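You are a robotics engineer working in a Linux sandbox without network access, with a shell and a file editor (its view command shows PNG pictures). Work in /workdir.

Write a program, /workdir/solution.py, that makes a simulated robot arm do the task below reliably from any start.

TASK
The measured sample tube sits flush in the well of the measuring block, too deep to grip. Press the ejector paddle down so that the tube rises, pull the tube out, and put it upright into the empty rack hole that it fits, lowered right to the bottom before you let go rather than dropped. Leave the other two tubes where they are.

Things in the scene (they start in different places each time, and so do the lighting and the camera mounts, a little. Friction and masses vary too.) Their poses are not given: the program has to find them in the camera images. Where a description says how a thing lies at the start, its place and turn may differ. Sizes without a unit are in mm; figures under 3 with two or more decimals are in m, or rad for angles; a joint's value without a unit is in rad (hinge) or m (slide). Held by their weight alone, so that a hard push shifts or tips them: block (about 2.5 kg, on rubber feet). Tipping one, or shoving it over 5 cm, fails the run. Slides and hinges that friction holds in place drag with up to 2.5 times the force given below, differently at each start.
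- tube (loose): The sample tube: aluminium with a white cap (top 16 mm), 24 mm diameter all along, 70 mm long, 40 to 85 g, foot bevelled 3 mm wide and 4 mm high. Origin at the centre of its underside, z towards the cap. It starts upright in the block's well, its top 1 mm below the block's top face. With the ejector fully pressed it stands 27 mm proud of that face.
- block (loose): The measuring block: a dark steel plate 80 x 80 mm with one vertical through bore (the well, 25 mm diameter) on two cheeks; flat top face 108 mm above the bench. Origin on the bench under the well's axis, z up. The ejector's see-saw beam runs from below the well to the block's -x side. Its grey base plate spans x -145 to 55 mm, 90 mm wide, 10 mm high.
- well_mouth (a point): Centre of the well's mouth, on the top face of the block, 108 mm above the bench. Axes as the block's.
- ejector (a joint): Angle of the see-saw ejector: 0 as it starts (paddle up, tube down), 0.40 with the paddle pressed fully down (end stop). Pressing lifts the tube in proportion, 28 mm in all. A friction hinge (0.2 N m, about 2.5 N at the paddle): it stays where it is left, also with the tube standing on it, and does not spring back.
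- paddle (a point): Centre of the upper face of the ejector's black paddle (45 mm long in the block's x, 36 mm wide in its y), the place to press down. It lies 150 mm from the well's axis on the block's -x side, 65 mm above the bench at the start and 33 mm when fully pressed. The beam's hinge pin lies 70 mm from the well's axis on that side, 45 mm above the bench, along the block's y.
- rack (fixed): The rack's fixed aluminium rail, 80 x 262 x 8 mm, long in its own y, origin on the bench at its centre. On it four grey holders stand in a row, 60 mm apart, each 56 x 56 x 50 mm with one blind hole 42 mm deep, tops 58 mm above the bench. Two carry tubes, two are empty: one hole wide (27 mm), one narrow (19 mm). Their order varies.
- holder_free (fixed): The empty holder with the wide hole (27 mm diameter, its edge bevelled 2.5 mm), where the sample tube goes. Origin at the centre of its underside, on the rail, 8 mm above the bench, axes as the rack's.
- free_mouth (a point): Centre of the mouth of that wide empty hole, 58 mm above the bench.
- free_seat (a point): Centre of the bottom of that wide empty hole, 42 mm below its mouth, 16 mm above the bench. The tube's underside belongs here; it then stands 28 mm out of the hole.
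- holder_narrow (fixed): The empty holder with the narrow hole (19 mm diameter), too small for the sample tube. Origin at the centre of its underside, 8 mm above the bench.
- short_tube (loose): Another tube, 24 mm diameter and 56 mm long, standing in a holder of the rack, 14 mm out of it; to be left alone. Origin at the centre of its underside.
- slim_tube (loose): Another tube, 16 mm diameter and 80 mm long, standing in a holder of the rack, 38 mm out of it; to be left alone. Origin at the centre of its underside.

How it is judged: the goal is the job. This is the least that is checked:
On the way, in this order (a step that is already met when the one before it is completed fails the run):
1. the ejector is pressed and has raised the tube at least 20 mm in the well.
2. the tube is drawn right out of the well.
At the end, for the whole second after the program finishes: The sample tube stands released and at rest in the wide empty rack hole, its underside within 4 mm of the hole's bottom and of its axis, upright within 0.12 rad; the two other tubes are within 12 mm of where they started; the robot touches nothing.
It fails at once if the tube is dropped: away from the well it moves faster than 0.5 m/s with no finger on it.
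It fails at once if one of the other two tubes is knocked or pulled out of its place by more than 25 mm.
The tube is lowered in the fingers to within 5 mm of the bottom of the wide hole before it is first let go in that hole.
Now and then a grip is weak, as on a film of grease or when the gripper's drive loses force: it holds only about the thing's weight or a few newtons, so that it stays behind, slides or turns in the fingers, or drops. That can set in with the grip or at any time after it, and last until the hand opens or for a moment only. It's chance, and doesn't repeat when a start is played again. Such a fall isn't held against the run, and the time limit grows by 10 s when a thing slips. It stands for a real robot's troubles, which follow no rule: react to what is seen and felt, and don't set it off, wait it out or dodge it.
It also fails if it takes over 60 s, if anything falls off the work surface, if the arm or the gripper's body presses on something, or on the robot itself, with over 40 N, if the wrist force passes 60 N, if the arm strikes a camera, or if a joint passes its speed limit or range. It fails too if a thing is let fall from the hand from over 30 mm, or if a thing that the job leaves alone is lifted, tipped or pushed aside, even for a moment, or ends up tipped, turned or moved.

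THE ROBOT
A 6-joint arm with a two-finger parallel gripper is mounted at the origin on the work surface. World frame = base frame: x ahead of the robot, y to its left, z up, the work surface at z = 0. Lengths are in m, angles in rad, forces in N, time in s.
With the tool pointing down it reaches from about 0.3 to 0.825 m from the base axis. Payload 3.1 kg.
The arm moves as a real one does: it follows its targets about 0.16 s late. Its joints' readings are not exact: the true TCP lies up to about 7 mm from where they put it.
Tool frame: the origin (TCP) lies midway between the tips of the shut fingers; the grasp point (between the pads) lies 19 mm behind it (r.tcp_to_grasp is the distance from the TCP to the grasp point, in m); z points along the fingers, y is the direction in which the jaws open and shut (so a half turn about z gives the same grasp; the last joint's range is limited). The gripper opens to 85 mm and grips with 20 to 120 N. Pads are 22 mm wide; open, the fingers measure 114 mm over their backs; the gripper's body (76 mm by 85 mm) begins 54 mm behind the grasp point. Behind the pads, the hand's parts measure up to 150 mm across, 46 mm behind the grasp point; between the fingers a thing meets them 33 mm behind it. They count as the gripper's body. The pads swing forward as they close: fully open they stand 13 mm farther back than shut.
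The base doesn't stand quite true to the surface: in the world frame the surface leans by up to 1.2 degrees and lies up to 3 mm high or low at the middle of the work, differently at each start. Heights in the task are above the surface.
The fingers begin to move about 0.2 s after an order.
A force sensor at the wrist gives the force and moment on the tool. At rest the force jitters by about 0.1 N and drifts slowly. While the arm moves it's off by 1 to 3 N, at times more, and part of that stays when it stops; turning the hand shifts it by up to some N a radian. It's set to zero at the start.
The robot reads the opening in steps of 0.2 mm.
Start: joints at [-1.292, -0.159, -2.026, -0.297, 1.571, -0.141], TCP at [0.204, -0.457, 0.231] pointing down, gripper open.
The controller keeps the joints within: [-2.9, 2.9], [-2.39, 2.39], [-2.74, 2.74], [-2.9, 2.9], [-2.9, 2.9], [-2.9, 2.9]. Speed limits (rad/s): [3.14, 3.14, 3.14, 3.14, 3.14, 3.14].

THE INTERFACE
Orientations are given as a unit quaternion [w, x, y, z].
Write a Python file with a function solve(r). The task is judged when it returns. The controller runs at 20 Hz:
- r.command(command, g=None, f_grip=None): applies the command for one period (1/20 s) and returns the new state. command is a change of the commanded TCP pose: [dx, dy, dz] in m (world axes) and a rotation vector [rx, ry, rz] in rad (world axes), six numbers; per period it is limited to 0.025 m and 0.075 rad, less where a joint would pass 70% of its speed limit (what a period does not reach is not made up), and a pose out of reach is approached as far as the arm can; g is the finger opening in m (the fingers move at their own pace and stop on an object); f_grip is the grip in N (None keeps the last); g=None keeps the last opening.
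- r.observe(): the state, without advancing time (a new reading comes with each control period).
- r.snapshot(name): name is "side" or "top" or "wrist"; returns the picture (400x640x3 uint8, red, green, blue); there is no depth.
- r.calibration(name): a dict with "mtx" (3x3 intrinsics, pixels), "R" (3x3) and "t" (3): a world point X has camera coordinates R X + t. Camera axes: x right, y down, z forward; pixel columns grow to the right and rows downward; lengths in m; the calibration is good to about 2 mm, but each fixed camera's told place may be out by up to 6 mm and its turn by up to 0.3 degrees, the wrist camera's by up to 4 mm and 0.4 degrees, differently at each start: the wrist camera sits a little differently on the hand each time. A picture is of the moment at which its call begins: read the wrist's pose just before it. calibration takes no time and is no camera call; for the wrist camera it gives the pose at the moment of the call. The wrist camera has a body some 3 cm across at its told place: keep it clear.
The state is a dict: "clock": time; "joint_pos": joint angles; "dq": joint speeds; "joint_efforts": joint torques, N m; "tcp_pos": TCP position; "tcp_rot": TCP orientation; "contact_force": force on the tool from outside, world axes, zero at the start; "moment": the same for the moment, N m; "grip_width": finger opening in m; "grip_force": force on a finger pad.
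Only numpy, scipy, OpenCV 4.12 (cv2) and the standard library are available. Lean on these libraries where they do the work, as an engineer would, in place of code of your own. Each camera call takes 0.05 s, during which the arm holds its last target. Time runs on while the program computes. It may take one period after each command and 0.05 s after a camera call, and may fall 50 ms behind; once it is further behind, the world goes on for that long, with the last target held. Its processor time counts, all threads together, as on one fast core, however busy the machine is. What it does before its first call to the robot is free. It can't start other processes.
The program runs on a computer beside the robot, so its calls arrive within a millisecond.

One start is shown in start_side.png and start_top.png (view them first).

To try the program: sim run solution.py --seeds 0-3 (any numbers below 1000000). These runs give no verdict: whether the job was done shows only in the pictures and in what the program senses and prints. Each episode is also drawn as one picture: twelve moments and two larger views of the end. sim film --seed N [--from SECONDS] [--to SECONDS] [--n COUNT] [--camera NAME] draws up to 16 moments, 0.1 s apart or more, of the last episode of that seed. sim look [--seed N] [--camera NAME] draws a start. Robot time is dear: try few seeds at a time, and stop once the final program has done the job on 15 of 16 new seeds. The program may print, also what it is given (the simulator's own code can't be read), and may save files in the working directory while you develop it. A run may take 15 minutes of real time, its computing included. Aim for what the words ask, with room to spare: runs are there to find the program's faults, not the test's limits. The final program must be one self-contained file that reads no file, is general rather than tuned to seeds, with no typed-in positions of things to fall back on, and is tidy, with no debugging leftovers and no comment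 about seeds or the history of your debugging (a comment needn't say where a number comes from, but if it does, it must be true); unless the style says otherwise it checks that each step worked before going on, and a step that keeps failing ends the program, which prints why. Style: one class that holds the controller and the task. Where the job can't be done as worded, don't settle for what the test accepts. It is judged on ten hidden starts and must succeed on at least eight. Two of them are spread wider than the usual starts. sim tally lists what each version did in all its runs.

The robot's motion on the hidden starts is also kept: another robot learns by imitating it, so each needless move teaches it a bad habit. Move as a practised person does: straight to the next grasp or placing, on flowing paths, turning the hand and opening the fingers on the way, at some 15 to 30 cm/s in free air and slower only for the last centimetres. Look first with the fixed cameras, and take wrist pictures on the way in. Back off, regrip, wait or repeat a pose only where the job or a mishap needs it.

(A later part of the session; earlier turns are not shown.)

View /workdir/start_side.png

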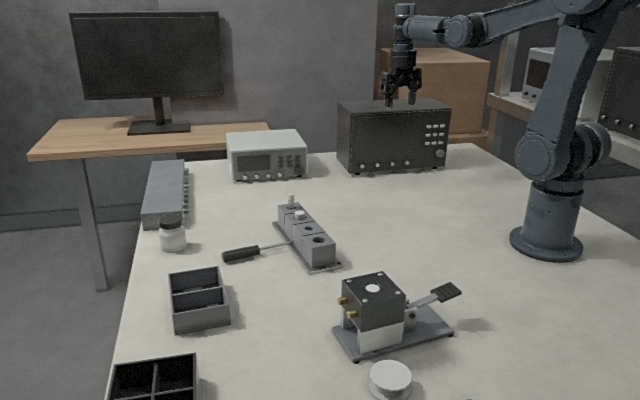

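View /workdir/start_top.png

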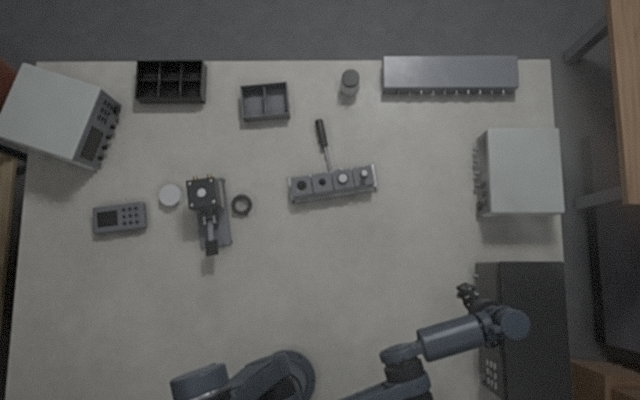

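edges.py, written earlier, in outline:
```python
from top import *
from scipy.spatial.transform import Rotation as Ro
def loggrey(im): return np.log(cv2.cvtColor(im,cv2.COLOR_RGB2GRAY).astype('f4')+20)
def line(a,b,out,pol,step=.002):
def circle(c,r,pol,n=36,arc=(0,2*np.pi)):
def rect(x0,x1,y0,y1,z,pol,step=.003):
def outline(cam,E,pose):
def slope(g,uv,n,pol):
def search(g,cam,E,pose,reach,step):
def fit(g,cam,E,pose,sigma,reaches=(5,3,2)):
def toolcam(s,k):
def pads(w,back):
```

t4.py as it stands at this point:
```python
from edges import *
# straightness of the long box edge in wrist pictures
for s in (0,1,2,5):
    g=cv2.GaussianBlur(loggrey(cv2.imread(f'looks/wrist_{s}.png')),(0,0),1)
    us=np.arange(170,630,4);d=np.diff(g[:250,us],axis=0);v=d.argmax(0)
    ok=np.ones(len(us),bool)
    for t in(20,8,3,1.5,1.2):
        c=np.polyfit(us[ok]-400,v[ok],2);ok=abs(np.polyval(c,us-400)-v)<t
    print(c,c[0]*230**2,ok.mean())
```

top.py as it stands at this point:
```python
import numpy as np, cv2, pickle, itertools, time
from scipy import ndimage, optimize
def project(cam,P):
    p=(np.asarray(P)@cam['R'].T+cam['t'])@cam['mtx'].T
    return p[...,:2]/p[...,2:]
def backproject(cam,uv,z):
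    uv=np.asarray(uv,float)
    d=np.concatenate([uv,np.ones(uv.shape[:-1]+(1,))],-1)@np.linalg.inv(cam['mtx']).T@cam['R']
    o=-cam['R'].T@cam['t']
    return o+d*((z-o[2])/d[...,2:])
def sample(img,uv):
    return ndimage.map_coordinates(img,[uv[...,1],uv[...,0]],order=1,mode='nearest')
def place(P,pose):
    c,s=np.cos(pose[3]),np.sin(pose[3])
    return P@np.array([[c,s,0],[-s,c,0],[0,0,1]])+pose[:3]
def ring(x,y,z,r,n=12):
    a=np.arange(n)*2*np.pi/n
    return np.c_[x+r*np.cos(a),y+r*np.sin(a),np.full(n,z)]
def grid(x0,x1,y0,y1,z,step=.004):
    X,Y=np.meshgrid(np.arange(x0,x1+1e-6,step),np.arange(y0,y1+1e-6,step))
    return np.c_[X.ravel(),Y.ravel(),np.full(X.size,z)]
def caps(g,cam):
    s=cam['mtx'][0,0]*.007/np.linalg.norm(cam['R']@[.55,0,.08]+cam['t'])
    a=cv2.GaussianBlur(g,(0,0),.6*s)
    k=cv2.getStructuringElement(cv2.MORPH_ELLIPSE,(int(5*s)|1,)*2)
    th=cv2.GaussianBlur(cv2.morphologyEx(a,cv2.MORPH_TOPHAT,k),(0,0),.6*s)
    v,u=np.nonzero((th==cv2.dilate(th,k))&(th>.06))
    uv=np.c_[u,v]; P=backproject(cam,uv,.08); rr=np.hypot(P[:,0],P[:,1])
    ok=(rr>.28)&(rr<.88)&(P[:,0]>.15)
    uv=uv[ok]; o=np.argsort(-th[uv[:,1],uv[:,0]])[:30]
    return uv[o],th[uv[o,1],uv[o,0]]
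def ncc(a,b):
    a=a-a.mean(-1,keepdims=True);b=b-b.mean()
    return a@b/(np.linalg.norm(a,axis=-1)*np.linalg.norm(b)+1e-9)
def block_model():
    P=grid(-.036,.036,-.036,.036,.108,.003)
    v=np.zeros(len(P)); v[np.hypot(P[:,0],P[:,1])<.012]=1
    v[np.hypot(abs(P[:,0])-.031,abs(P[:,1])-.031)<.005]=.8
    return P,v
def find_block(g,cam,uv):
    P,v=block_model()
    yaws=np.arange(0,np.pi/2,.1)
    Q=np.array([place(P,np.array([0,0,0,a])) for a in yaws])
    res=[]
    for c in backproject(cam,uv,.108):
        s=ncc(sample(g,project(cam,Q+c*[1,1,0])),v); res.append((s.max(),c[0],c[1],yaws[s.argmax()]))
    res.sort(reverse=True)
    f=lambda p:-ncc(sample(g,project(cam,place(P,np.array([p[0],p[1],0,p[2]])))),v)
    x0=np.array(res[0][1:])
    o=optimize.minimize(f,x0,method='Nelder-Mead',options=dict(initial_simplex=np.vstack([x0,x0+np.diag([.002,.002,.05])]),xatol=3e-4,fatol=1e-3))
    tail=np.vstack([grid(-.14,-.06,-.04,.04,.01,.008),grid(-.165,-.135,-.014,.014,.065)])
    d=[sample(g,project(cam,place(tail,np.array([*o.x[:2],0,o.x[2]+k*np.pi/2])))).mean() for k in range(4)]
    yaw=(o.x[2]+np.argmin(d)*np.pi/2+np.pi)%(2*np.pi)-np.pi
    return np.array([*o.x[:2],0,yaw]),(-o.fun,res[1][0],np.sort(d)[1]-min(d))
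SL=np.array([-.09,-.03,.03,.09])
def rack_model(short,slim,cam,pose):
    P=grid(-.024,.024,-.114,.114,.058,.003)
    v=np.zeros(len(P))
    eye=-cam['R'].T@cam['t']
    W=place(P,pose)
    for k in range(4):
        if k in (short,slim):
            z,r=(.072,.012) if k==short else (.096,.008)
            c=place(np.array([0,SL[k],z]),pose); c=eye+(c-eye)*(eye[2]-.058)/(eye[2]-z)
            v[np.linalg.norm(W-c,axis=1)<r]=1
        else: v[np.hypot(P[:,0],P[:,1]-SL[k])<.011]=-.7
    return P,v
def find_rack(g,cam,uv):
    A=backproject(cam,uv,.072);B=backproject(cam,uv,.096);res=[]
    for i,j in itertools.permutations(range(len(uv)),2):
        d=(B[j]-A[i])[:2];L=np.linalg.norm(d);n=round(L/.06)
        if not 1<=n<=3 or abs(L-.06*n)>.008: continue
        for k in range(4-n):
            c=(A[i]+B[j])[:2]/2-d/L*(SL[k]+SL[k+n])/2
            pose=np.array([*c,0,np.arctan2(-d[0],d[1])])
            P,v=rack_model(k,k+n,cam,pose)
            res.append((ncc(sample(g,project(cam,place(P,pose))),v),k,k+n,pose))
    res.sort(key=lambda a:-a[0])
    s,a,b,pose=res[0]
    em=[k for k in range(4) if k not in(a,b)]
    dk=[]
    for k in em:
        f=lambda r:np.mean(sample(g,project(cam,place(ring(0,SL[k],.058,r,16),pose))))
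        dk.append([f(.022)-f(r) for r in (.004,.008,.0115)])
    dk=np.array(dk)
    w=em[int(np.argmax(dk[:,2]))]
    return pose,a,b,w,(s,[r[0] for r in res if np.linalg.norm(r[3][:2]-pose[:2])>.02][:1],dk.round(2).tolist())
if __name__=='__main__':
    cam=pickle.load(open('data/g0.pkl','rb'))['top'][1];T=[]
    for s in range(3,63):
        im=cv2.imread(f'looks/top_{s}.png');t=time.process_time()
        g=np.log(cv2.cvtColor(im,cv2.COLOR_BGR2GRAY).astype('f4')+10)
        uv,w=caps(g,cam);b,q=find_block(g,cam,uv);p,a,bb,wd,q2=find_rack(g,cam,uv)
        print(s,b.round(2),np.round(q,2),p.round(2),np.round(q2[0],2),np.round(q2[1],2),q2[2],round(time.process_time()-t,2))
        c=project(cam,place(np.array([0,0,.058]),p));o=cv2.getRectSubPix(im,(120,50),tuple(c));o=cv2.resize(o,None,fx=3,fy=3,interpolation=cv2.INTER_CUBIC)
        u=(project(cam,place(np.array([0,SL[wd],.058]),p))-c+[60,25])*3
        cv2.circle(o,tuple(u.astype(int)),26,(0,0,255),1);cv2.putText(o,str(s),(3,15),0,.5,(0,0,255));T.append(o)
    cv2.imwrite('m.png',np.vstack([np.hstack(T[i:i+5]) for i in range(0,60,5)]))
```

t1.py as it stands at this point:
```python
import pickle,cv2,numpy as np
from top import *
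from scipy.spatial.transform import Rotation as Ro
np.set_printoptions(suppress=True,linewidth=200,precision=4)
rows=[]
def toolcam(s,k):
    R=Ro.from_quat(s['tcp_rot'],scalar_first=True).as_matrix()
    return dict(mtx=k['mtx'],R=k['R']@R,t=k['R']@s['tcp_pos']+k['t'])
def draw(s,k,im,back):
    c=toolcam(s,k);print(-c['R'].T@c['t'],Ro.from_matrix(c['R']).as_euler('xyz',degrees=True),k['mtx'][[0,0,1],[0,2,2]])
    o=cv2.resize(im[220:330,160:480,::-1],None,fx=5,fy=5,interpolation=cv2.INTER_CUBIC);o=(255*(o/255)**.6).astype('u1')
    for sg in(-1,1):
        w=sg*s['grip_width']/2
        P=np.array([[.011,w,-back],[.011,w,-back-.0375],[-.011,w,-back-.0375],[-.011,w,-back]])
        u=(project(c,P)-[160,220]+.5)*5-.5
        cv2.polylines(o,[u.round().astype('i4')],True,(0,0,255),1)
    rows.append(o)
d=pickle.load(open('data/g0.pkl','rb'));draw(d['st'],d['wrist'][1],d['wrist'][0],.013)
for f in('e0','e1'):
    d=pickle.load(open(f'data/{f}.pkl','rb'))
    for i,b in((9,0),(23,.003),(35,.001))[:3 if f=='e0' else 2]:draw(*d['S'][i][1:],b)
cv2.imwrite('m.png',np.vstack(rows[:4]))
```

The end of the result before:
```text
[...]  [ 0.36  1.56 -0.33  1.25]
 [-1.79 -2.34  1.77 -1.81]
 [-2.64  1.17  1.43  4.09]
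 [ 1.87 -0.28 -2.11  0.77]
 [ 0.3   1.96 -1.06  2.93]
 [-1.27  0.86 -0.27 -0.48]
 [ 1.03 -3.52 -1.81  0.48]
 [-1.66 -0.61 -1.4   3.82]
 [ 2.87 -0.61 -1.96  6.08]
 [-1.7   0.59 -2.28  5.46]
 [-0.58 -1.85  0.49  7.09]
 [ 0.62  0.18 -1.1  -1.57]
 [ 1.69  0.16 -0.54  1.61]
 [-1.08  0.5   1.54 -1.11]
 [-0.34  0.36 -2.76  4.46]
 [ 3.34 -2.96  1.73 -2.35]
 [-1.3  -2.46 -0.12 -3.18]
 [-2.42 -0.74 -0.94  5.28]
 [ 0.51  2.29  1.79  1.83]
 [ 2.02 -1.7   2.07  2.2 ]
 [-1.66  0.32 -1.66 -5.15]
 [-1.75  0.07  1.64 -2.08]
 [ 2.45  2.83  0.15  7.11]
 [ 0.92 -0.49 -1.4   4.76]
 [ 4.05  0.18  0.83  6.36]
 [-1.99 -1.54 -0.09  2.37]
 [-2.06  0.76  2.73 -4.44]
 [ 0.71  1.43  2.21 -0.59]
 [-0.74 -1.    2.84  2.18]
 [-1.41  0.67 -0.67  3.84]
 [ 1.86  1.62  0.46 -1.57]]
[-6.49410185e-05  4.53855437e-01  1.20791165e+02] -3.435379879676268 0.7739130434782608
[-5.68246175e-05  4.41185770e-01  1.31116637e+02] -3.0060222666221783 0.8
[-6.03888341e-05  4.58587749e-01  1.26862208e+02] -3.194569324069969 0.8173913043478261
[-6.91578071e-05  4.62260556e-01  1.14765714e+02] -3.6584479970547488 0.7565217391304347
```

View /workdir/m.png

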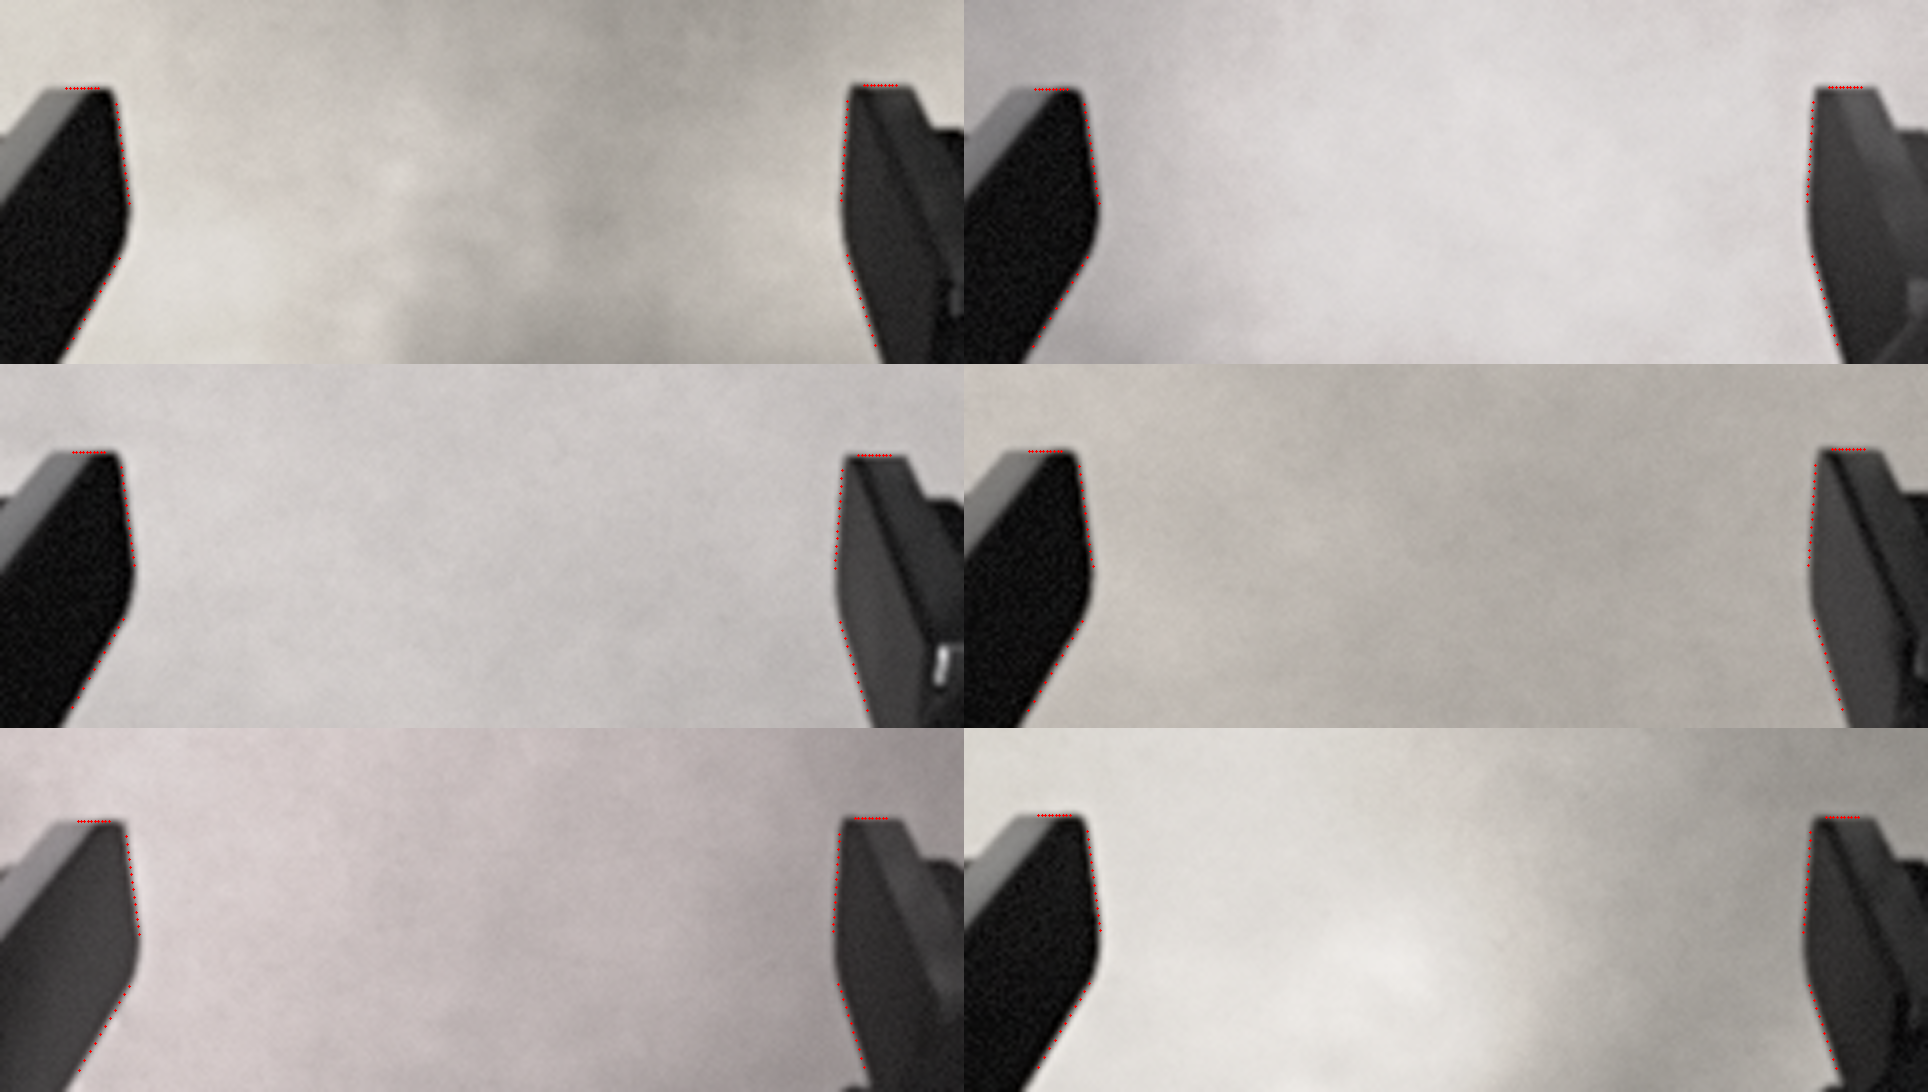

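```bash
cd /workdir; cat > t4.py <<'E'
from edges import *
O=[]
for s in (0,1,2,5):
    im=cv2.imread(f'looks/wrist_{s}.png')
    M=cv2.getRotationMatrix2D((400,122),24.5,1);o=cv2.warpAffine(im,M,(700,400),flags=cv2.INTER_CUBIC)[90:160,100:700]
    O.append(cv2.resize(o,None,fx=2,fy=4,interpolation=cv2.INTER_CUBIC))
o=np.vstack(O);o=(255*(o/255)**.6).astype('u1');o[::40,::4]=(0,0,255);cv2.imwrite('m.png',o)
E
python t4.py
```

View /workdir/m.png

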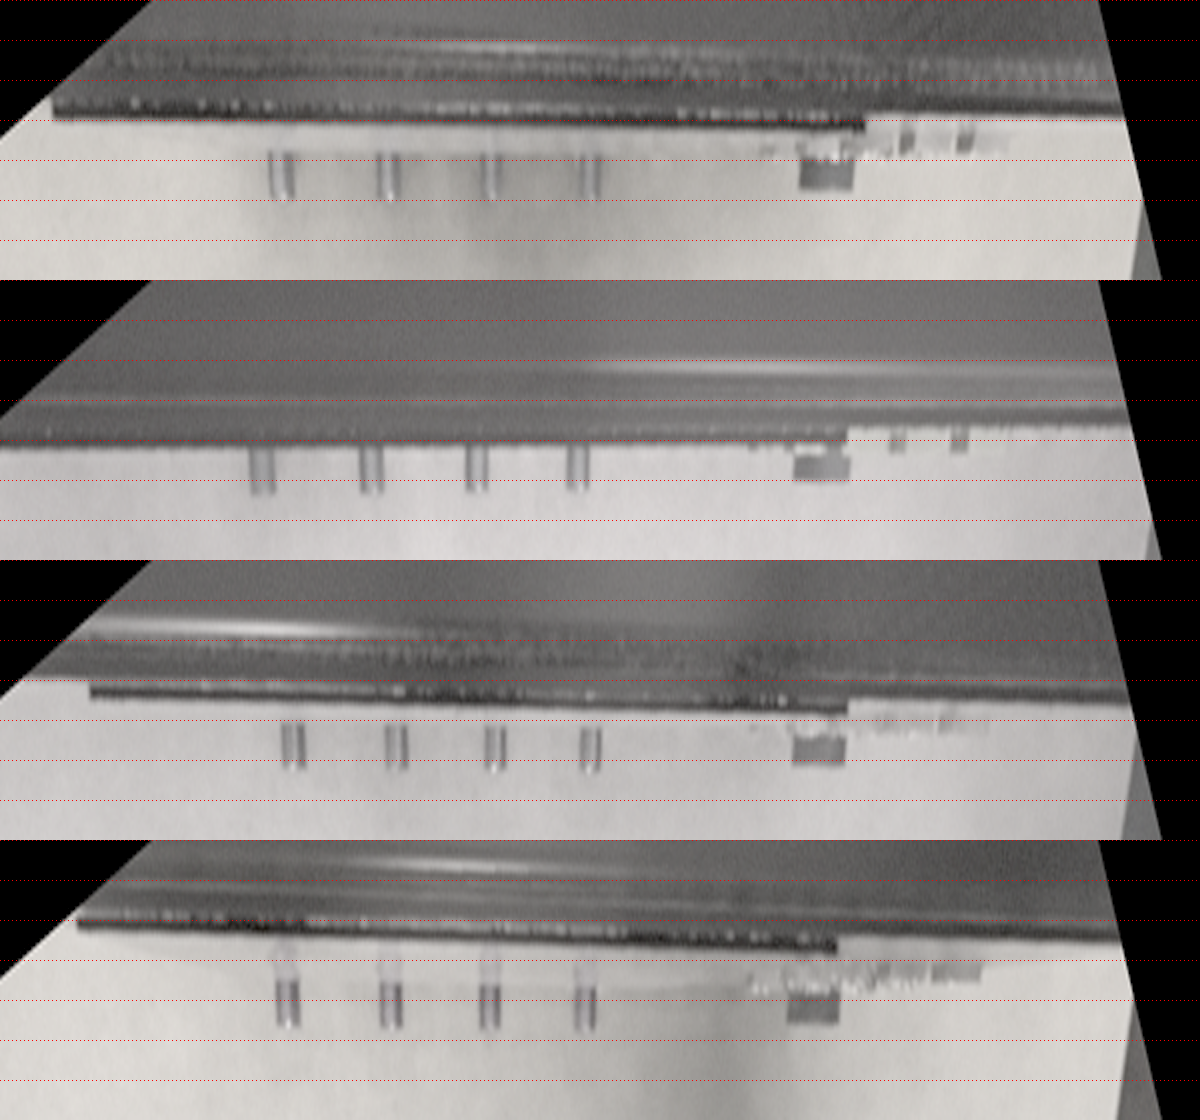

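```bash
cd /workdir; cat > solution.py <<'E'
"""Eject the sample tube from the measuring block and stand it in the rack's wide hole."""
import itertools
from collections import namedtuple

import cv2
import numpy as np
from scipy import ndimage, optimize
from scipy.spatial.transform import Rotation

DT = 0.05
LAG = 0.15
UP = np.array([0.0, 0.0, 1.0])

# Sizes of the things, in m. A pose is (x, y, z, yaw).
TUBE_RADIUS, TUBE_LENGTH = 0.012, 0.070
WELL_MOUTH = np.array([0.0, 0.0, 0.108])
TUBE_PROUD = 0.027
PADDLE = np.array([-0.150, 0.0, 0.065])
PADDLE_STROKE, PADDLE_SLOPE = 0.032, 0.2
SCREW_OFFSET, SCREW_RADIUS = 0.031, 0.0042
SLOTS = np.array([-0.09, -0.03, 0.03, 0.09])
HOLDER_TOP, HOLE_DEPTH = 0.058, 0.042
SHORT_CAP, SLIM_CAP = (0.072, 0.012), (0.096, 0.008)  # height, radius

# How the job is done.
FAST, NEAR, CREEP = 0.28, 0.05, 0.011  # m/s
ACCEL, TURN_RATE = 0.9, 0.9  # m/s^2, rad/s
GRIP_FORCE, JAWS_OPEN = 50.0, 0.044
TIP_CLEARANCE = 0.005  # between the finger tips and the block's top face

Camera = namedtuple("Camera", "mtx R t")
Rack = namedtuple("Rack", "short slim wide narrow")


class Failure(Exception):
    """A step that can't be completed."""


# ---------------------------------------------------------------- geometry

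def unit(v):
    return v / np.maximum(np.linalg.norm(v, axis=-1, keepdims=True), 1e-12)


def wrap(angle, period=2 * np.pi):
    return (angle + period / 2) % period - period / 2


def place(points, pose):
    """Points of a thing's own frame, given the thing's pose."""
    c, s = np.cos(pose[3]), np.sin(pose[3])
    return np.asarray(points) @ np.array([[c, s, 0], [-s, c, 0], [0, 0, 1]]) + pose[:3]


def pointing_down(yaw):
    return Rotation.from_euler("xz", [np.pi, yaw])


def project(cam, points):
    p = (points @ cam.R.T + cam.t) @ cam.mtx.T
    return p[..., :2] / p[..., 2:]


def eye(cam):
    return -cam.R.T @ cam.t


def back_project(cam, pixels, height):
    rays = np.c_[pixels, np.ones(len(pixels))] @ np.linalg.inv(cam.mtx).T @ cam.R
    return eye(cam) + rays * (height - eye(cam)[2]) / rays[:, 2:]


def patch(x0, x1, y0, y1, z, step):
    x, y = np.meshgrid(np.arange(x0, x1 + 1e-6, step), np.arange(y0, y1 + 1e-6, step))
    return np.c_[x.ravel(), y.ravel(), np.full(x.size, z)]


def rounded_path(points, radius):
    """Points along a polyline whose corners are rounded, about 1 mm apart."""
    points = np.array(points)
    legs = np.diff(points, axis=0)
    room = np.linalg.norm(legs, axis=1) * np.r_[0.9, np.full(len(legs), 0.5)][:len(legs)]
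    room[-1] = 0.9 * np.linalg.norm(legs[-1])
    u = np.linspace(0, 1, 40)[:, None]
    curve = [points[:1]]
    for i, corner in enumerate(points[1:-1]):
        before = corner - unit(legs[i]) * min(radius[i], room[i])
        after = corner + unit(legs[i + 1]) * min(radius[i], room[i + 1])
        curve.append((1 - u) ** 2 * before + 2 * u * (1 - u) * corner + u ** 2 * after)
    curve = np.vstack(curve + [points[-1:]])
    arc = np.r_[0, np.cumsum(np.linalg.norm(np.diff(curve, axis=0), axis=1))]
    even = np.linspace(0, arc[-1], max(5, int(arc[-1] / 0.001)))
    return np.column_stack([np.interp(even, arc, c) for c in curve.T])


def time_path(path, speed, first, last):
    """Times at which to pass a path's points, within the speed and acceleration limits."""
    step = max(np.linalg.norm(path[1] - path[0]), 1e-6)
    bend = np.linalg.norm(np.gradient(np.gradient(path, axis=0), axis=0), axis=1) / step ** 2
    bend = ndimage.uniform_filter1d(bend, 7)
    v = np.minimum(speed, np.sqrt(ACCEL / np.maximum(bend, 1e-6)))
    v[0], v[-1] = first, last
    gain = 2 * ACCEL * step * np.arange(len(v))
    square = np.minimum.accumulate(v ** 2 - gain) + gain
    square = np.minimum.accumulate((square + gain)[::-1])[::-1] - gain
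    v = np.sqrt(np.maximum(square, 1e-8))
    return np.r_[0, np.cumsum(2 * step / (v[1:] + v[:-1]))]


# ---------------------------------------------------------------- edge models
# One row per edge point: position, tangent, outward direction and polarity
# (1: brighter outside, -1: darker outside, 0: either).

def line_edge(a, b, outward, polarity, step=0.003):
    a, b = np.array(a, float), np.array(b, float)
    n = max(2, round(np.linalg.norm(b - a) / step))
    points = a + (b - a) * ((np.arange(n) + 0.5) / n)[:, None]
    return np.c_[points, np.tile(np.r_[unit(b - a), outward, polarity], (n, 1))]


def circle_edge(centre, radius, polarity, n=32, arc=(0, 2 * np.pi)):
    a = arc[0] + (np.arange(n) + 0.5) / n * (arc[1] - arc[0])
    out = np.c_[np.cos(a), np.sin(a), np.zeros(n)]
    return np.c_[centre + radius * out, np.cross(UP, out), out, np.full(n, polarity)]


def box_edge(x0, x1, y0, y1, z, polarity, step=0.003):
    return np.vstack([line_edge((x0, y0, z), (x1, y0, z), (0, -1, 0), polarity, step),
                      line_edge((x0, y1, z), (x1, y1, z), (0, 1, 0), polarity, step),
                      line_edge((x0, y0, z), (x0, y1, z), (-1, 0, 0), polarity, step),
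                      line_edge((x1, y0, z), (x1, y1, z), (1, 0, 0), polarity, step)])


def moved_edges(edges, rotation, shift):
    turned = rotation.apply(edges[:, :9].reshape(-1, 3)).reshape(-1, 9)
    return np.c_[turned[:, :3] + shift, turned[:, 3:], edges[:, 9]]


def paddle_edges():
    """The raised paddle and the end of the base plate below it."""
    paddle = moved_edges(box_edge(-0.0225, 0.0225, -0.018, 0.018, 0, 1, 0.002),
                         Rotation.from_euler("y", PADDLE_SLOPE), PADDLE)
    base = box_edge(-0.145, 0.055, -0.045, 0.045, 0.010, 1, 0.005)
    return np.vstack([paddle, base[(base[:, 0] < -0.06) & (abs(base[:, 1]) > 0.022)]])


def plate_edges():
    """The block's top face with its four bright screws."""
    screws = [circle_edge(WELL_MOUTH + (x, y, 0.001), SCREW_RADIUS, -1, 12)
              for x, y in itertools.product((-SCREW_OFFSET, SCREW_OFFSET), repeat=2)]
    return np.vstack([box_edge(-0.04, 0.04, -0.04, 0.04, WELL_MOUTH[2], 1)] + screws)


def rack_edges(rack):
    """The holders' tops, the two empty holes and the two caps."""
    edges = [box_edge(-0.028, 0.028, y - 0.028, y + 0.028, HOLDER_TOP, 0, 0.005) for y in SLOTS]
    edges += [circle_edge((0, SLOTS[rack.wide], HOLDER_TOP - 0.0025), 0.0135, 1),
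              circle_edge((0, SLOTS[rack.wide], HOLDER_TOP), 0.016, 0),
              circle_edge((0, SLOTS[rack.narrow], HOLDER_TOP - 0.001), 0.0095, 1, 20),
              circle_edge((0, SLOTS[rack.short], SHORT_CAP[0]), SHORT_CAP[1], -1, 20)]
    return np.vstack(edges)


def pad_edges(opening):
    """Outline of the fully open pads in the tool frame, as the wrist camera sees it."""
    x, z, edges = 0.0095, -0.015, []
    for side in (-1, 1):
        y, inward = side * opening / 2, (0, -side, 0)
        edges += [line_edge((x, y + side * 0.0005, z), (x, y + side * 0.0045, z), UP, 1, 0.0004),
                  line_edge((0.008, y, z), (-0.006, y, z), inward, 1, 0.001),
                  line_edge((-x, y, z - 0.004), (-x, y, z - 0.020), inward, 1, 0.0015)]
    return np.vstack(edges)


# ---------------------------------------------------------------- vision

def log_grey(image):
    return np.log(cv2.cvtColor(image, cv2.COLOR_RGB2GRAY).astype(np.float32) + 15)


def sample(image, pixels):
    return ndimage.map_coordinates(image, [pixels[..., 1], pixels[..., 0]], order=1, mode="nearest")


def correlation(a, b):
    return unit(a - a.mean(-1, keepdims=True)) @ unit(b - b.mean())


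def in_frame(pixels, margin=4):
    return ((pixels > margin) & (pixels < np.array([640, 400]) - margin)).all(-1)


def outline(cam, edges, to_world):
    """Pixels and outward image normals of a model's edge points."""
    pixels = project(cam, to_world(edges[:, :3]))
    along = project(cam, to_world(edges[:, :3] + 1e-4 * edges[:, 3:6])) - pixels
    out = project(cam, to_world(edges[:, :3] + 1e-4 * edges[:, 6:9])) - pixels
    normals = unit(along[:, ::-1] * [1, -1])
    return pixels, normals * np.sign((normals * out).sum(1, keepdims=True))


def signed(slope, polarity):
    return np.where(polarity == 0, abs(slope), slope * polarity)


def edge_support(grey, pixels, normals, polarity):
    """How well the picture's slopes agree with each of a set of outlines, from -1 to 1."""
    smooth = cv2.GaussianBlur(grey, (0, 0), 1.2)
    u, v = np.moveaxis(np.clip(pixels, 0, (639, 399)).round().astype(int), -1, 0)
    slope = (cv2.Sobel(smooth, -1, 1, 0)[v, u] * normals[..., 0]
             + cv2.Sobel(smooth, -1, 0, 1)[v, u] * normals[..., 1])
    return np.tanh(signed(slope, polarity) / 0.25).mean(-1)


def search_shift(grey, cam, edges, pose, reach, depths):
    """Coarse search for a model, across the line of sight and at some depths along it."""
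    centre = place(edges[:, :3].mean(0), pose)
    sight = unit(centre - eye(cam))
    distance = np.linalg.norm(centre - eye(cam))
    span = np.arange(-1, 1.001, 2.5 * distance / cam.mtx[0, 0] / reach) * reach
    shifts = np.array([x * cam.R[0] + y * cam.R[1] for x in span for y in span])
    moves = project(cam, centre + shifts) - project(cam, centre)
    edges = edges[::1 + len(edges) // 130]
    poses = [pose + np.r_[depth * sight, 0] for depth in depths]
    views = [outline(cam, edges, lambda p, q=q: place(p, q)) for q in poses]
    pixels, normals = (np.array(part)[:, None] for part in zip(*views))
    score = edge_support(grey, pixels + moves[:, None], normals, edges[:, 9])
    i, j = np.unravel_index(score.argmax(), score.shape)
    return poses[i] + np.r_[shifts[j], 0]


def fit_edges(grey, cam, edges, start, spread, transform=place, reaches=(5, 3, 2)):
    """Refine a model's parameters on the nearest picture edges.

    Returns the parameters and the share of the edge points that lie on an edge."""
    params, spread = np.array(start, float), np.array(spread)
    for reach in reaches:
        pixels, normals = outline(cam, edges, lambda p: transform(p, params))
        steps = np.arange(-reach - 1, reach + 1.01, 0.5)
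        profile = np.exp(sample(grey, pixels[:, None] + steps[:, None] * normals[:, None]))
        slope = (profile[:, 4:] - profile[:, :-4]) / profile.mean(1, keepdims=True)
        slope = signed(slope, edges[:, 9:])
        peak = slope.argmax(1)
        inner = np.clip(peak, 1, slope.shape[1] - 2)
        a, b, c = (slope[np.arange(len(peak)), inner + k] for k in (-1, 0, 1))
        found = (peak == inner) & (b > 0.06) & in_frame(pixels)
        offset = steps[inner + 2] + 0.25 * (a - c) / np.minimum(a - 2 * b + c, -1e-6)
        targets = pixels + np.where(found, offset, 0)[:, None] * normals

        def misfit(x):
            return ((project(cam, transform(edges[:, :3], x)) - targets) * normals).sum(1)

        def residuals(x):
            return np.r_[misfit(x)[found], 0.3 * (x - start) / spread]

        params = optimize.least_squares(residuals, params, x_scale=spread, loss="cauchy",
                                        f_scale=0.25 * reach, max_nfev=6).x
    return params, np.mean(found & (abs(misfit(params)) < 1))


def find_caps(grey, cam):
    """Pixels of the most marked small bright spots within the arm's reach."""
    size = cam.mtx[0, 0] * 0.007 / eye(cam)[2]
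    disc = cv2.getStructuringElement(cv2.MORPH_ELLIPSE, (int(5.4 * size) | 1,) * 2)
    spots = cv2.morphologyEx(cv2.GaussianBlur(grey, (0, 0), 0.65 * size), cv2.MORPH_TOPHAT, disc)
    spots = cv2.GaussianBlur(spots, (0, 0), 0.65 * size)
    v, u = np.nonzero((spots == cv2.dilate(spots, disc)) & (spots > 0.05))
    pixels = np.c_[u, v][np.argsort(-spots[v, u])]
    where = back_project(cam, pixels, 0.08)
    radius = np.hypot(where[:, 0], where[:, 1])
    return pixels[(radius > 0.28) & (radius < 0.9) & (where[:, 0] > 0.15)][:36]


def find_block(grey, cam, caps):
    """The block's pose and the match's score, from a picture taken from above."""
    face = patch(-0.036, 0.036, -0.036, 0.036, WELL_MOUTH[2], 0.003)
    look = (np.hypot(face[:, 0], face[:, 1]) < TUBE_RADIUS) + 0.8 * (
        np.linalg.norm(abs(face[:, :2]) - SCREW_OFFSET, axis=1) < 0.005)

    def mismatch(p):
        return -correlation(sample(grey, project(cam, place(face, (p[0], p[1], 0, p[2])))), look)

    guess = np.array(min(((*cap[:2], yaw) for cap in back_project(cam, caps, WELL_MOUTH[2])
                          for yaw in np.arange(0, np.pi / 2, 0.13)), key=mismatch))
    simplex = np.vstack([guess, guess + np.diag([0.002, 0.002, 0.05])])
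    best = optimize.minimize(mismatch, guess, method="Nelder-Mead",
                             options=dict(initial_simplex=simplex, xatol=1e-3, fatol=1e-3))
    # The face is the same every quarter turn: the paddle and the base plate tell which.
    edges = paddle_edges()
    poses = [np.r_[best.x[:2], 0, wrap(best.x[2] + quarter * np.pi / 2 + nudge)]
             for quarter in range(4) for nudge in np.linspace(-0.06, 0.06, 7)]
    views = [outline(cam, edges, lambda p, q=q: place(p, q)) for q in poses]
    score = edge_support(grey, *map(np.array, zip(*views)), edges[:, 9])
    return poses[score.argmax()], -best.fun


def find_rack(grey, cam, caps):
    """The rack's pose, what is in which holder and the match's score, from above."""
    tops = patch(-0.024, 0.024, -0.114, 0.114, HOLDER_TOP, 0.003)
    pitch = SLOTS[1] - SLOTS[0]

    def match(pose, short, slim):
        pixels, look = project(cam, place(tops, pose)), np.zeros(len(tops))
        for k in set(range(4)) - {short, slim}:
            look[np.hypot(tops[:, 0], tops[:, 1] - SLOTS[k]) < 0.011] = -0.7
        for k, (height, radius) in ((short, SHORT_CAP), (slim, SLIM_CAP)):
            gap = back_project(cam, pixels, height) - place((0, SLOTS[k], height), pose)
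            look[np.linalg.norm(gap, axis=1) < radius] = 1
        return correlation(sample(grey, pixels), look)

    options = [(0.0, np.zeros(4), 0, 1)]
    for a, b in itertools.product(back_project(cam, caps, SHORT_CAP[0])[:, :2],
                                  back_project(cam, caps, SLIM_CAP[0])[:, :2]):
        apart = np.linalg.norm(b - a)
        n = round(apart / pitch)
        if 1 <= n <= 3 and abs(apart - n * pitch) < 0.008:
            along = (b - a) / apart
            for k in range(4 - n):
                centre = (a + b - along * (SLOTS[k] + SLOTS[k + n])) / 2
                pose = np.r_[centre, 0, np.arctan2(-along[0], along[1])]
                options.append((match(pose, k, k + n), pose, k, k + n))
    score, pose, short, slim = max(options, key=lambda option: option[0])

    def shade(k, radius):
        ring = circle_edge((0, SLOTS[k], HOLDER_TOP), radius, 0)[:, :3]
        return sample(grey, project(cam, place(ring, pose))).mean()

    narrow, wide = sorted(set(range(4)) - {short, slim},
                          key=lambda k: shade(k, 0.022) - shade(k, 0.0115))
    return pose, Rack(short, slim, wide, narrow), score


# ---------------------------------------------------------------- the robot and its task

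class TubeTransfer:
    """Holds the motion controller, the estimates of the scene and the steps of the job."""

    def __init__(self, robot):
        self.robot = robot
        self.state = robot.observe()
        self.target, self.target_rot = self.position, self.rotation
        self.opening = None
        self.mount_error = np.zeros(3)
        self.block = self.rack_pose = self.rack = None
        self.sightings = {"paddle": 0, "plate": 0, "rack": 0}
        self.rise = None

    # -- sensing

    @property
    def position(self):
        return np.array(self.state["tcp_pos"])

    @property
    def rotation(self):
        return Rotation.from_quat(self.state["tcp_rot"], scalar_first=True)

    @property
    def force(self):
        return np.array(self.state["contact_force"])

    def camera(self, name):
        told = self.robot.calibration(name)
        cam = Camera(*(np.array(told[key]) for key in Camera._fields))
        if name == "wrist":
            cam = cam._replace(t=cam.t + cam.R @ self.rotation.apply(self.mount_error))
        return cam

    def picture(self, name):
        self.state = self.robot.observe()
        cam = self.camera(name)
        return log_grey(self.robot.snapshot(name)), cam

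    def in_tool_frame(self, cam):
        return cam._replace(R=cam.R @ self.rotation.as_matrix(), t=cam.R @ self.position + cam.t)

    def wrist_sees(self, point, within):
        """Whether a point is near the wrist camera and in the part of its view clear of the hand."""
        cam = self.camera("wrist")
        u, v = project(cam, point)
        return np.linalg.norm(point - eye(cam)) < within and 90 < u < 550 and 55 < v < 225

    def locate(self, name, view, edges, pose):
        """A pose improved by a wrist picture, or the old one if the thing isn't recognised."""
        start = pose
        if not self.sightings[name]:
            start = search_shift(*view, edges, pose, 0.022, (-0.012, -0.004, 0.004, 0.012))
        found, share = fit_edges(*view, edges, start, (0.01, 0.01, 0.005, 0.03))
        print(name, round(self.state["clock"], 2), (found * 1e3).round(1), round(share, 2))
        if share < 0.5:
            return pose
        self.sightings[name] += 1
        return found

    # -- motion

    def step(self, position=None, rotation=None):
        """Command a pose for one period."""
        move = np.zeros(3) if position is None else position - self.target
        turn = np.zeros(3) if rotation is None else (rotation * self.target_rot.inv()).as_rotvec()
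        move *= min(1, 0.0245 / max(np.linalg.norm(move), 1e-9))
        turn *= min(1, 0.074 / max(np.linalg.norm(turn), 1e-9))
        self.target = self.target + move
        self.target_rot = Rotation.from_rotvec(turn) * self.target_rot
        self.state = self.robot.command(np.r_[move, turn], self.opening, GRIP_FORCE)

    def glide(self, via, radius, goal, rotation=None, first=0.0, last=0.0, look=None, watch=None):
        """Flow through rounded corners to goal(), following it as pictures improve it."""
        planned = goal()
        path = rounded_path([self.target, *via, planned], radius)
        times = time_path(path, FAST, first, last)
        start_rot = self.target_rot
        turn = np.zeros(3) if rotation is None else (rotation * start_rot.inv()).as_rotvec()
        times *= max(1, 1.5 * np.linalg.norm(turn) / TURN_RATE / (0.75 * times[-1]))
        t, shift, since_look = 0.0, np.zeros(3), 9
        while t < times[-1]:
            handler = look() if look and since_look >= 3 else None
            # A picture costs a period, which the steps before and after it make up.
            t += DT * (1.5 if handler or since_look == 0 else 1)
            shift += (goal() - planned - shift) * (0.35 if t < times[-1] - DT else 1)
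            u = min(1, t / (0.75 * times[-1]))
            self.step(np.array([np.interp(t, times, c) for c in path.T]) + shift,
                      Rotation.from_rotvec(turn * u * u * (3 - 2 * u)) * start_rot)
            since_look += 1
            if handler:
                handler(self.picture("wrist"))
                since_look = 0
            if watch:
                watch()

    def give(self, zero):
        """A small sideways step that relieves a sideways load."""
        load = (self.force - zero) * [1, 1, 0]
        size = np.linalg.norm(load)
        return unit(load) * np.clip((size - 2.0) * 5e-5, 0, 0.0008)

    # -- the steps of the job

    def survey(self):
        """Find the block and the rack from above, and the wrist camera's true place on the hand."""
        self.step()
        grey, cam = self.picture("wrist")
        cam, pads = self.in_tool_frame(cam), pad_edges(self.state["grip_width"])
        start = search_shift(grey, cam, pads, np.zeros(4), 0.01, (-0.003, 0.003))
        seen, share = fit_edges(grey, cam, pads, start, (0.01, 0.01, 0.01, 0.005), reaches=(8, 5, 3, 2))
        print("pads", (seen * 1e3).round(1), share)
        if share > 0.7:
            self.mount_error = seen[:3]
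        for _ in range(3):
            grey, cam = self.picture("top")
            caps = find_caps(grey, cam)
            self.block, block_score = find_block(grey, cam, caps)
            self.rack_pose, self.rack, rack_score = find_rack(grey, cam, caps)
            if block_score > 0.6 and rack_score > 0.5:
                break
        else:
            raise Failure("the block or the rack is not in the top picture")
        print(self.block, self.rack_pose, self.rack, block_score, rack_score)
        # The controller's own target is known once the arm has come to rest on it.
        while self.state["clock"] < 0.5:
            self.step()
        self.target, self.target_rot = self.position, self.rotation

    def look_at_paddle(self):
        def update(view):
            self.block = self.locate("paddle", view, paddle_edges(), self.block)
        return update if self.wrist_sees(place(PADDLE, self.block), 0.33) else None

    def look_at_well(self):
        def update(view):
            self.block = self.locate("plate", view, plate_edges(), self.block)
            rim = circle_edge(WELL_MOUTH, TUBE_RADIUS, -1, 24, (0.4 * np.pi, 1.6 * np.pi))
            print(" cap", fit_edges(*view, rim, [TUBE_PROUD], [0.01], lambda p, h: place(p + h[0] * UP, self.block)))
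        return update if self.wrist_sees(place(WELL_MOUTH, self.block), 0.3) else None

    def look_at_rack(self):
        def update(view):
            if self.wrist_sees(self.hole(), 0.33):
                self.rack_pose = self.locate("rack", view, rack_edges(self.rack), self.rack_pose)
        return update

    def hole(self):
        return place((0, SLOTS[self.rack.wide], HOLDER_TOP), self.rack_pose)

    def press_paddle(self):
        """Push the paddle to its end stop with the shut fingers."""
        self.opening = 0.0

        def above(height):
            return place(PADDLE + height * UP, self.block)

        self.glide([above(0.11)], [0.08], lambda: above(0.012), pointing_down(self.block[3]),
                   last=NEAR, look=self.look_at_paddle)
        zero, drag = self.force, []
        stop = above(0.002 - PADDLE_STROKE)[2]
        while self.target[2] > stop - 0.012:
            load = (self.force - zero)[2]
            if load > (np.median(drag) + 4 if len(drag) > 4 else 13):
                break
            if load > 2:
                drag.append(load)
            speed = np.clip(6 * (self.target[2] - stop - 0.002), CREEP, NEAR)
            self.step(np.r_[above(0)[:2], self.target[2] - speed * DT])
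        print("press", self.state["clock"], self.position[2] - stop, np.round(drag, 1))
        self.target[2] += 0
        self.step(np.r_[self.target[:2], self.position[2] + 0.002])

    def grip_tube(self):
        def above(height):
            return place(WELL_MOUTH + height * UP, self.block)

        def open_when_clear():
            if self.position[2] > clear:
                self.opening = JAWS_OPEN

        clear = self.position[2] + 0.005
        self.glide([np.r_[self.target[:2], above(0.0)[2]], above(0.06) - place((0.08, 0, 0), np.r_[0, 0, 0, self.block[3]]), above(0.06)],
                   [0.05, 0.05, 0.035], lambda: above(TIP_CLEARANCE), first=NEAR,
                   look=self.look_at_well, watch=open_when_clear)
        self.opening = 0.0
        for _ in range(3):
            self.step()
        zero = self.force
        print("at grip", ((self.position - above(TIP_CLEARANCE)) * 1e3).round(1))
        for i in range(9):
            self.step(self.target + self.give(zero))
            print(self.state["grip_width"], self.state["grip_force"], (self.force - zero).round(1))
        self.foot = self.rotation.inv().apply(above(TUBE_PROUD - TUBE_LENGTH) - self.position)
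        print("foot", self.foot * 1e3)
        self.picture("wrist")

    def carry(self):
        rot = pointing_down(wrap(self.rack_pose[3], np.pi))

        def over(height):
            return self.hole() + height * UP - rot.apply(self.foot)

        top = self.target + 0.095 * UP
        self.glide([top, over(0.075)], [0.04, 0.045], lambda: over(0.008), None, last=NEAR, look=self.look_at_rack) if False else None
        self.glide([], [], lambda p=self.target + 0.045 * UP: p, last=0.2, look=self.look_at_rack)
        self.glide([top, over(0.075)], [0.045, 0.045], lambda: over(0.008), rot, first=0.2, last=NEAR, look=self.look_at_rack)
        zero = self.force
        stop = over(-HOLE_DEPTH)[2]
        while self.target[2] > stop - 0.006:
            load = self.force - zero
            print(((self.position - over(0)) * 1e3).round(1), load.round(1))
            if load[2] > 4:
                break
            speed = np.clip(6 * (self.target[2] - stop - 0.002), CREEP, NEAR)
            self.step(self.target + self.give(zero) - speed * DT * UP)
        self.opening = JAWS_OPEN
        self.step(np.r_[self.target[:2], self.position[2]])
        for i in range(8):
            self.step()
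            print(self.state["grip_width"], self.state["grip_force"], (self.force - zero).round(1))
        self.glide([], [], lambda p=self.target + 0.07 * UP: p)
        self.picture("wrist")

    def run(self):
        self.survey()
        self.press_paddle()
        self.grip_tube()
        self.carry()


def solve(r):
    try:
        TubeTransfer(r).run()
    except Failure as why:
        print("stopped:", why)
E
cat > rec.py <<'E'

import pickle as _p, os as _o, time as _t
class _Rec:
    def __init__(s,r): s.r=r;s.L=[];s.S=[];s.tcp_to_grasp=r.tcp_to_grasp
    def observe(s): return s.r.observe()
    def calibration(s,n): return s.r.calibration(n)
    def command(s,c,g=None,f=None):
        st=s.r.command(c,g,f);s.L.append((st,np.array(c),g));return st
    def snapshot(s,n):
        st=s.r.observe();k=s.r.calibration(n);im=s.r.snapshot(n);s.S.append((n,st,k,im));return im
_solve=solve
def solve(r):
    q=_Rec(r)
    try:_solve(q)
    finally:
        tag='%06d'%(int(abs(q.S[0][1]['joint_pos']).sum()*1e7)%1000000);print('TAG',tag,'T',q.L[-1][0]['clock'])
        _p.dump(dict(L=q.L,S=q.S),open(f'/workdir/data/r{tag}.pkl','wb'))
E
cat > go.sh <<'E'
cat ${2:-solution.py} rec.py > dev.py; sim run dev.py --seeds $1
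E
cat > t5.py <<'E'
import pickle,time
from solution import *
k=pickle.load(open('data/g0.pkl','rb'))['top'][1];cam=Camera(k['mtx'],k['R'],k['t'])
for s in range(3,63):
    g=log_grey(cv2.imread(f'looks/top_{s}.png')[...,::-1].copy());t=time.process_time()
    c=find_caps(g,cam);b,q=find_block(g,cam,c);p,r,q2=find_rack(g,cam,c)
    print(s,round(b[3],2),round(q,2),round(q2,2),r.wide,round(time.process_time()-t,2),end=' | ')
E
python t5.py && sh go.sh 0
```

```text
3 0.05 0.82 0.74 3 0.12 | 4 -0.04 0.86 0.74 0 0.1 | 5 -0.2 0.83 0.74 0 0.11 | 6 -0.09 0.88 0.83 3 0.11 | 7 0.06 0.86 0.78 1 0.13 | 8 0.28 0.87 0.76 1 0.11 | 9 0.2 0.84 0.72 0 0.11 | 10 0.01 0.88 0.77 3 0.11 | 11 -0.33 0.86 0.74 2 0.11 | 12 -0.09 0.88 0.73 2 0.11 | 13 -0.16 0.89 0.79 2 0.13 | 14 -0.07 0.89 0.7 1 0.1 | 15 -0.06 0.88 0.73 3 0.12 | 16 -0.09 0.84 0.65 3 0.12 | 17 0.03 0.88 0.83 0 0.11 | 18 -0.3 0.87 0.73 0 0.12 | 19 0.17 0.89 0.74 1 0.12 | 20 0.28 0.88 0.78 3 0.12 | 21 0.3 0.85 0.71 0 0.12 | 22 -0.29 0.86 0.77 1 0.11 | 23 -0.3 0.88 0.64 3 0.09 | 24 -0.03 0.86 0.79 2 0.11 | 25 0.34 0.87 0.74 2 0.11 | 26 0.18 0.88 0.78 0 0.09 | 27 0.21 0.86 0.68 3 0.12 | 28 0.26 0.87 0.71 0 0.09 | 29 -0.25 0.88 0.75 3 0.12 | 30 0.28 0.89 0.77 1 0.1 | 31 0.29 0.88 0.62 3 0.1 | 32 -0.0 0.89 0.75 3 0.11 | 33 0.25 0.84 0.77 2 0.12 | 34 -0.07 0.88 0.72 0 0.11 | 35 0.25 0.9 0.8 3 0.09 | 36 -0.36 0.89 0.78 1 0.1 | 37 -0.2 0.85 0.78 2 0.1 | 38 0.29 0.89 0.76 2 0.11 | 39 -0.14 0.89 0.68 2 0.11 | 40 0.01 0.85 0.78 1 0.09 | 41 0.22 0.88 0.81 1 0.11 | 42 0.05 0.9 0.75 1 0.11 | 43 0.17 0.85 0.74 3 0.12 | 44 -0.22 0.75 0.75 2 0.11 | 45 0.34 0.84 0.81 2 0.11 | 46 0.09 0.87 0.8 3 0.1 | 47 -0.23 0.86 0.75 2 0.13 | 48 0.24 0.89 0.77 2 0.11 | 49 -0.26 0.84 0.83 2 0.12 | 50 -0.21 0.88 0.73 3 0.13 | 51 0.1 0.86 0.72 0 0.13 | 52 -0.3 0.9 0.71 3 0.13 | 53 0.32 0.9 0.72 0 0.11 | 54 0.17 0.89 0.82 2 0.11 | 55 -0.22 0.82 0.7 2 0.13 | 56 0.18 0.84 0.76 2 0.11 | 57 -0.01 0.82 0.79 1 0.13 | 58 0.02 0.87 0.79 2 0.11 | 59 0.01 0.9 0.76 0 0.12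 | 60 -0.24 0.9 0.78 2 0.13 | 61 0.28 0.85 0.7 3 0.12 | 62 0.24 0.85 0.63 3 0.12 | seed 0: ran (14.51 s, 0.06 s of it while the program computed)
  peaks (forces smoothed over 0.04 s; joint_speed as a share of its limit): {'wrist_N': 19.87, 'joint_speed': 0.35}
  printed:
    pads [-4.   0.8 -1.2 -4.8] 1.0
    [ 0.55825684  0.15776765  0.         -0.27309765] [ 0.52009855 -0.24330415  0.         -0.22853952] Rack(short=1, slim=3, wide=0, narrow=2) 0.8545352928423856 0.7566853112810523
    paddle 2.76 [ 555.4  145.8   22.7 -304.2] 0.64
    paddle 3.01 [ 555.9  153.2   16.5 -297.7] 0.62
    paddle 3.26 [ 555.3  160.5    8.7 -271.2] 0.63
    press 5.4083 0.0007579049811866495 [2.5 2.  8.1 9.3 9.2 9.1 8.3 8.8 8.9 7.6 7.9 8.5 8.1 8.3 8.3 8.6 8.4 8.7
     8.4 8.2 8.1 8.2 8.2 8.1 7.9 8.  7.6 8.1 8.5 7.8 9.6]
    plate 6.26 [ 555.4  158.    11.6 -275.4] 0.79
     cap (array([0.02099619]), np.float64(0.5416666666666666))
    plate 6.51 [ 555.2  157.3   11.4 -270.9] 0.79
     cap (array([0.02453078]), np.float64(0.9166666666666666))
    at grip [ 0.1 -7.6  6.8]
    0.043979000000000004 0.0 [ 0.2 -0.1 -0. ]
    0.038012000000000004 0.0 [ 0.2 -0.1 -0.1]
    0.030719 0.8585739880800247 [ 0.8 -0.4  1.4]
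    0.023205 4.210554733872414 [4.  7.3 2.8]
    0.021216 48.59535276889801 [ 4.5 -2.8  2.9]
    0.021216 49.03147995471954 [3.  0.4 2.5]
    0.021216 49.03760254383087 [2.1 1.1 4. ]
    0.021216 48.983160853385925 [2.3 2.8 4.3]
    0.021216 49.48355555534363 [1.9 0.5 4.7]
    foot [-1.21447148 -1.37524856 54.26072224]
    rack 9.36 [ 520.6 -244.5    6.6 -222.3] 0.67
    rack 9.61 [ 519.2 -244.7    7.3 -232.2] 0.61
    rack 9.86 [ 518.7 -245.5    8.6 -232.5] 0.61
    rack 10.11 [ 518.3 -245.8    8.6 -232.2] 0.61
    [-3.2 -8.3 26.8] [0. 0. 0.]
    [-3.2 -8.4 21.6] [ 0.3 -0.3 -0. ]
    [-2.6 -8.6 18.7] [ 1.5 -1.6  1.9]
    [-2.1 -8.3 15.8] [ 1.6 -1.6  1.7]
    [-1.9 -7.9 12.8] [ 0.7 -0.1  2.1]
    [-1.8 -7.6  9.8] [ 1.8 -0.3  0.9]
    [-1.7 -7.3  7. ] [ 1.7 -1.3  2.1]
    [-1.6 -7.   4.2] [ 2.  -0.8  1.9]
    [-1.5 -6.8  1.5] [ 1.8 -1.7  1.7]
    [-1.2 -6.3 -1.2] [ 2.4 -1.8  2.3]
    [-0.9 -5.8 -3.8] [ 1.8 -1.4  2.6]
    [-0.7 -5.4 -6.4] [ 0.8 -1.4  2.7]
    [-0.4 -5.  -9. ] [ 1.  -1.7  1.9]
    [ -0.2  -4.7 -11.6] [ 1.  -1.3  1.7]
    [  0.   -4.4 -14.1] [ 2.5 -1.3  1.5]
    [  0.2  -4.1 -16.7] [ 2.5 -0.7  1.2]
    [  0.4  -3.9 -19.2] [ 1.6 -1.   1.6]
    [  0.5  -3.6 -21.7] [ 2.  -0.5  1.9]
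    [  0.7  -3.4 -24.2] [ 1.5 -1.7  1.2]
    [  0.8  -3.2 -26.7] [ 0.7 -0.1  1.1]
    [  0.8  -3.  -28.8] [1.1 0.1 0.9]
    [  0.9  -3.  -30.4] [ 1.  -1.3  1.7]
    [  0.9  -2.9 -31.6] [ 1.2 -1.2  1.7]
    [  1.   -3.  -32.5] [ 1.1 -1.   1.6]
    [  1.   -3.  -33.2] [ 1.6 -1.2  1.2]
    [  1.1  -3.  -33.8] [ 1.8 -1.   1.3]
    [  1.1  -3.  -34.4] [ 1.5 -0.7  1.1]
    [  1.1  -3.  -35. ] [ 1.3 -0.8  1.8]
    [  1.1  -3.  -35.5] [ 1.2 -0.8  1.8]
    [  1.   -3.  -36.1] [ 1.6 -1.   2.2]
    [  1.   -3.1 -36.7] [ 1.5 -0.9  2. ]
    [  1.   -3.1 -37.2] [ 1.7 -1.   2. ]
    [  0.9  -3.2 -37.8] [ 1.5 -0.9  1.8]
    [  0.8  -3.3 -38.4] [ 1.4 -1.   1.9]
    [  0.8  -3.4 -38.9] [ 2.2 -0.8  2. ]
    [  0.7  -3.5 -39.5] [ 2.4 -0.8  1.5]
    [  0.6  -3.7 -40. ] [ 1.7 -1.1  1.2]
    [  0.5  -3.8 -40.6] [ 1.7 -0.5  1.3]
    0.0 0.0 [ 1.3 -0.9  1.3]
    0.0 0.0 [ 1.8 -0.2  1.9]
    0.0 0.0 [ 1.6 -0.6  1.3]
    0.005967 0.0 [ 1.8 -0.1  1.4]
    0.013260000000000001 0.0 [ 1.  -0.3  1.6]
    0.020774 0.0 [ 1.1 -0.4  1.8]
    0.028288 0.0 [ 1.6 -0.1  1.4]
    0.035802 0.0 [ 1.7 -0.2  1.7]
    TAG 850365 T 13.1583
seed 0 drawn, picture: /workdir/pics/film_5_0.png
1 run
```

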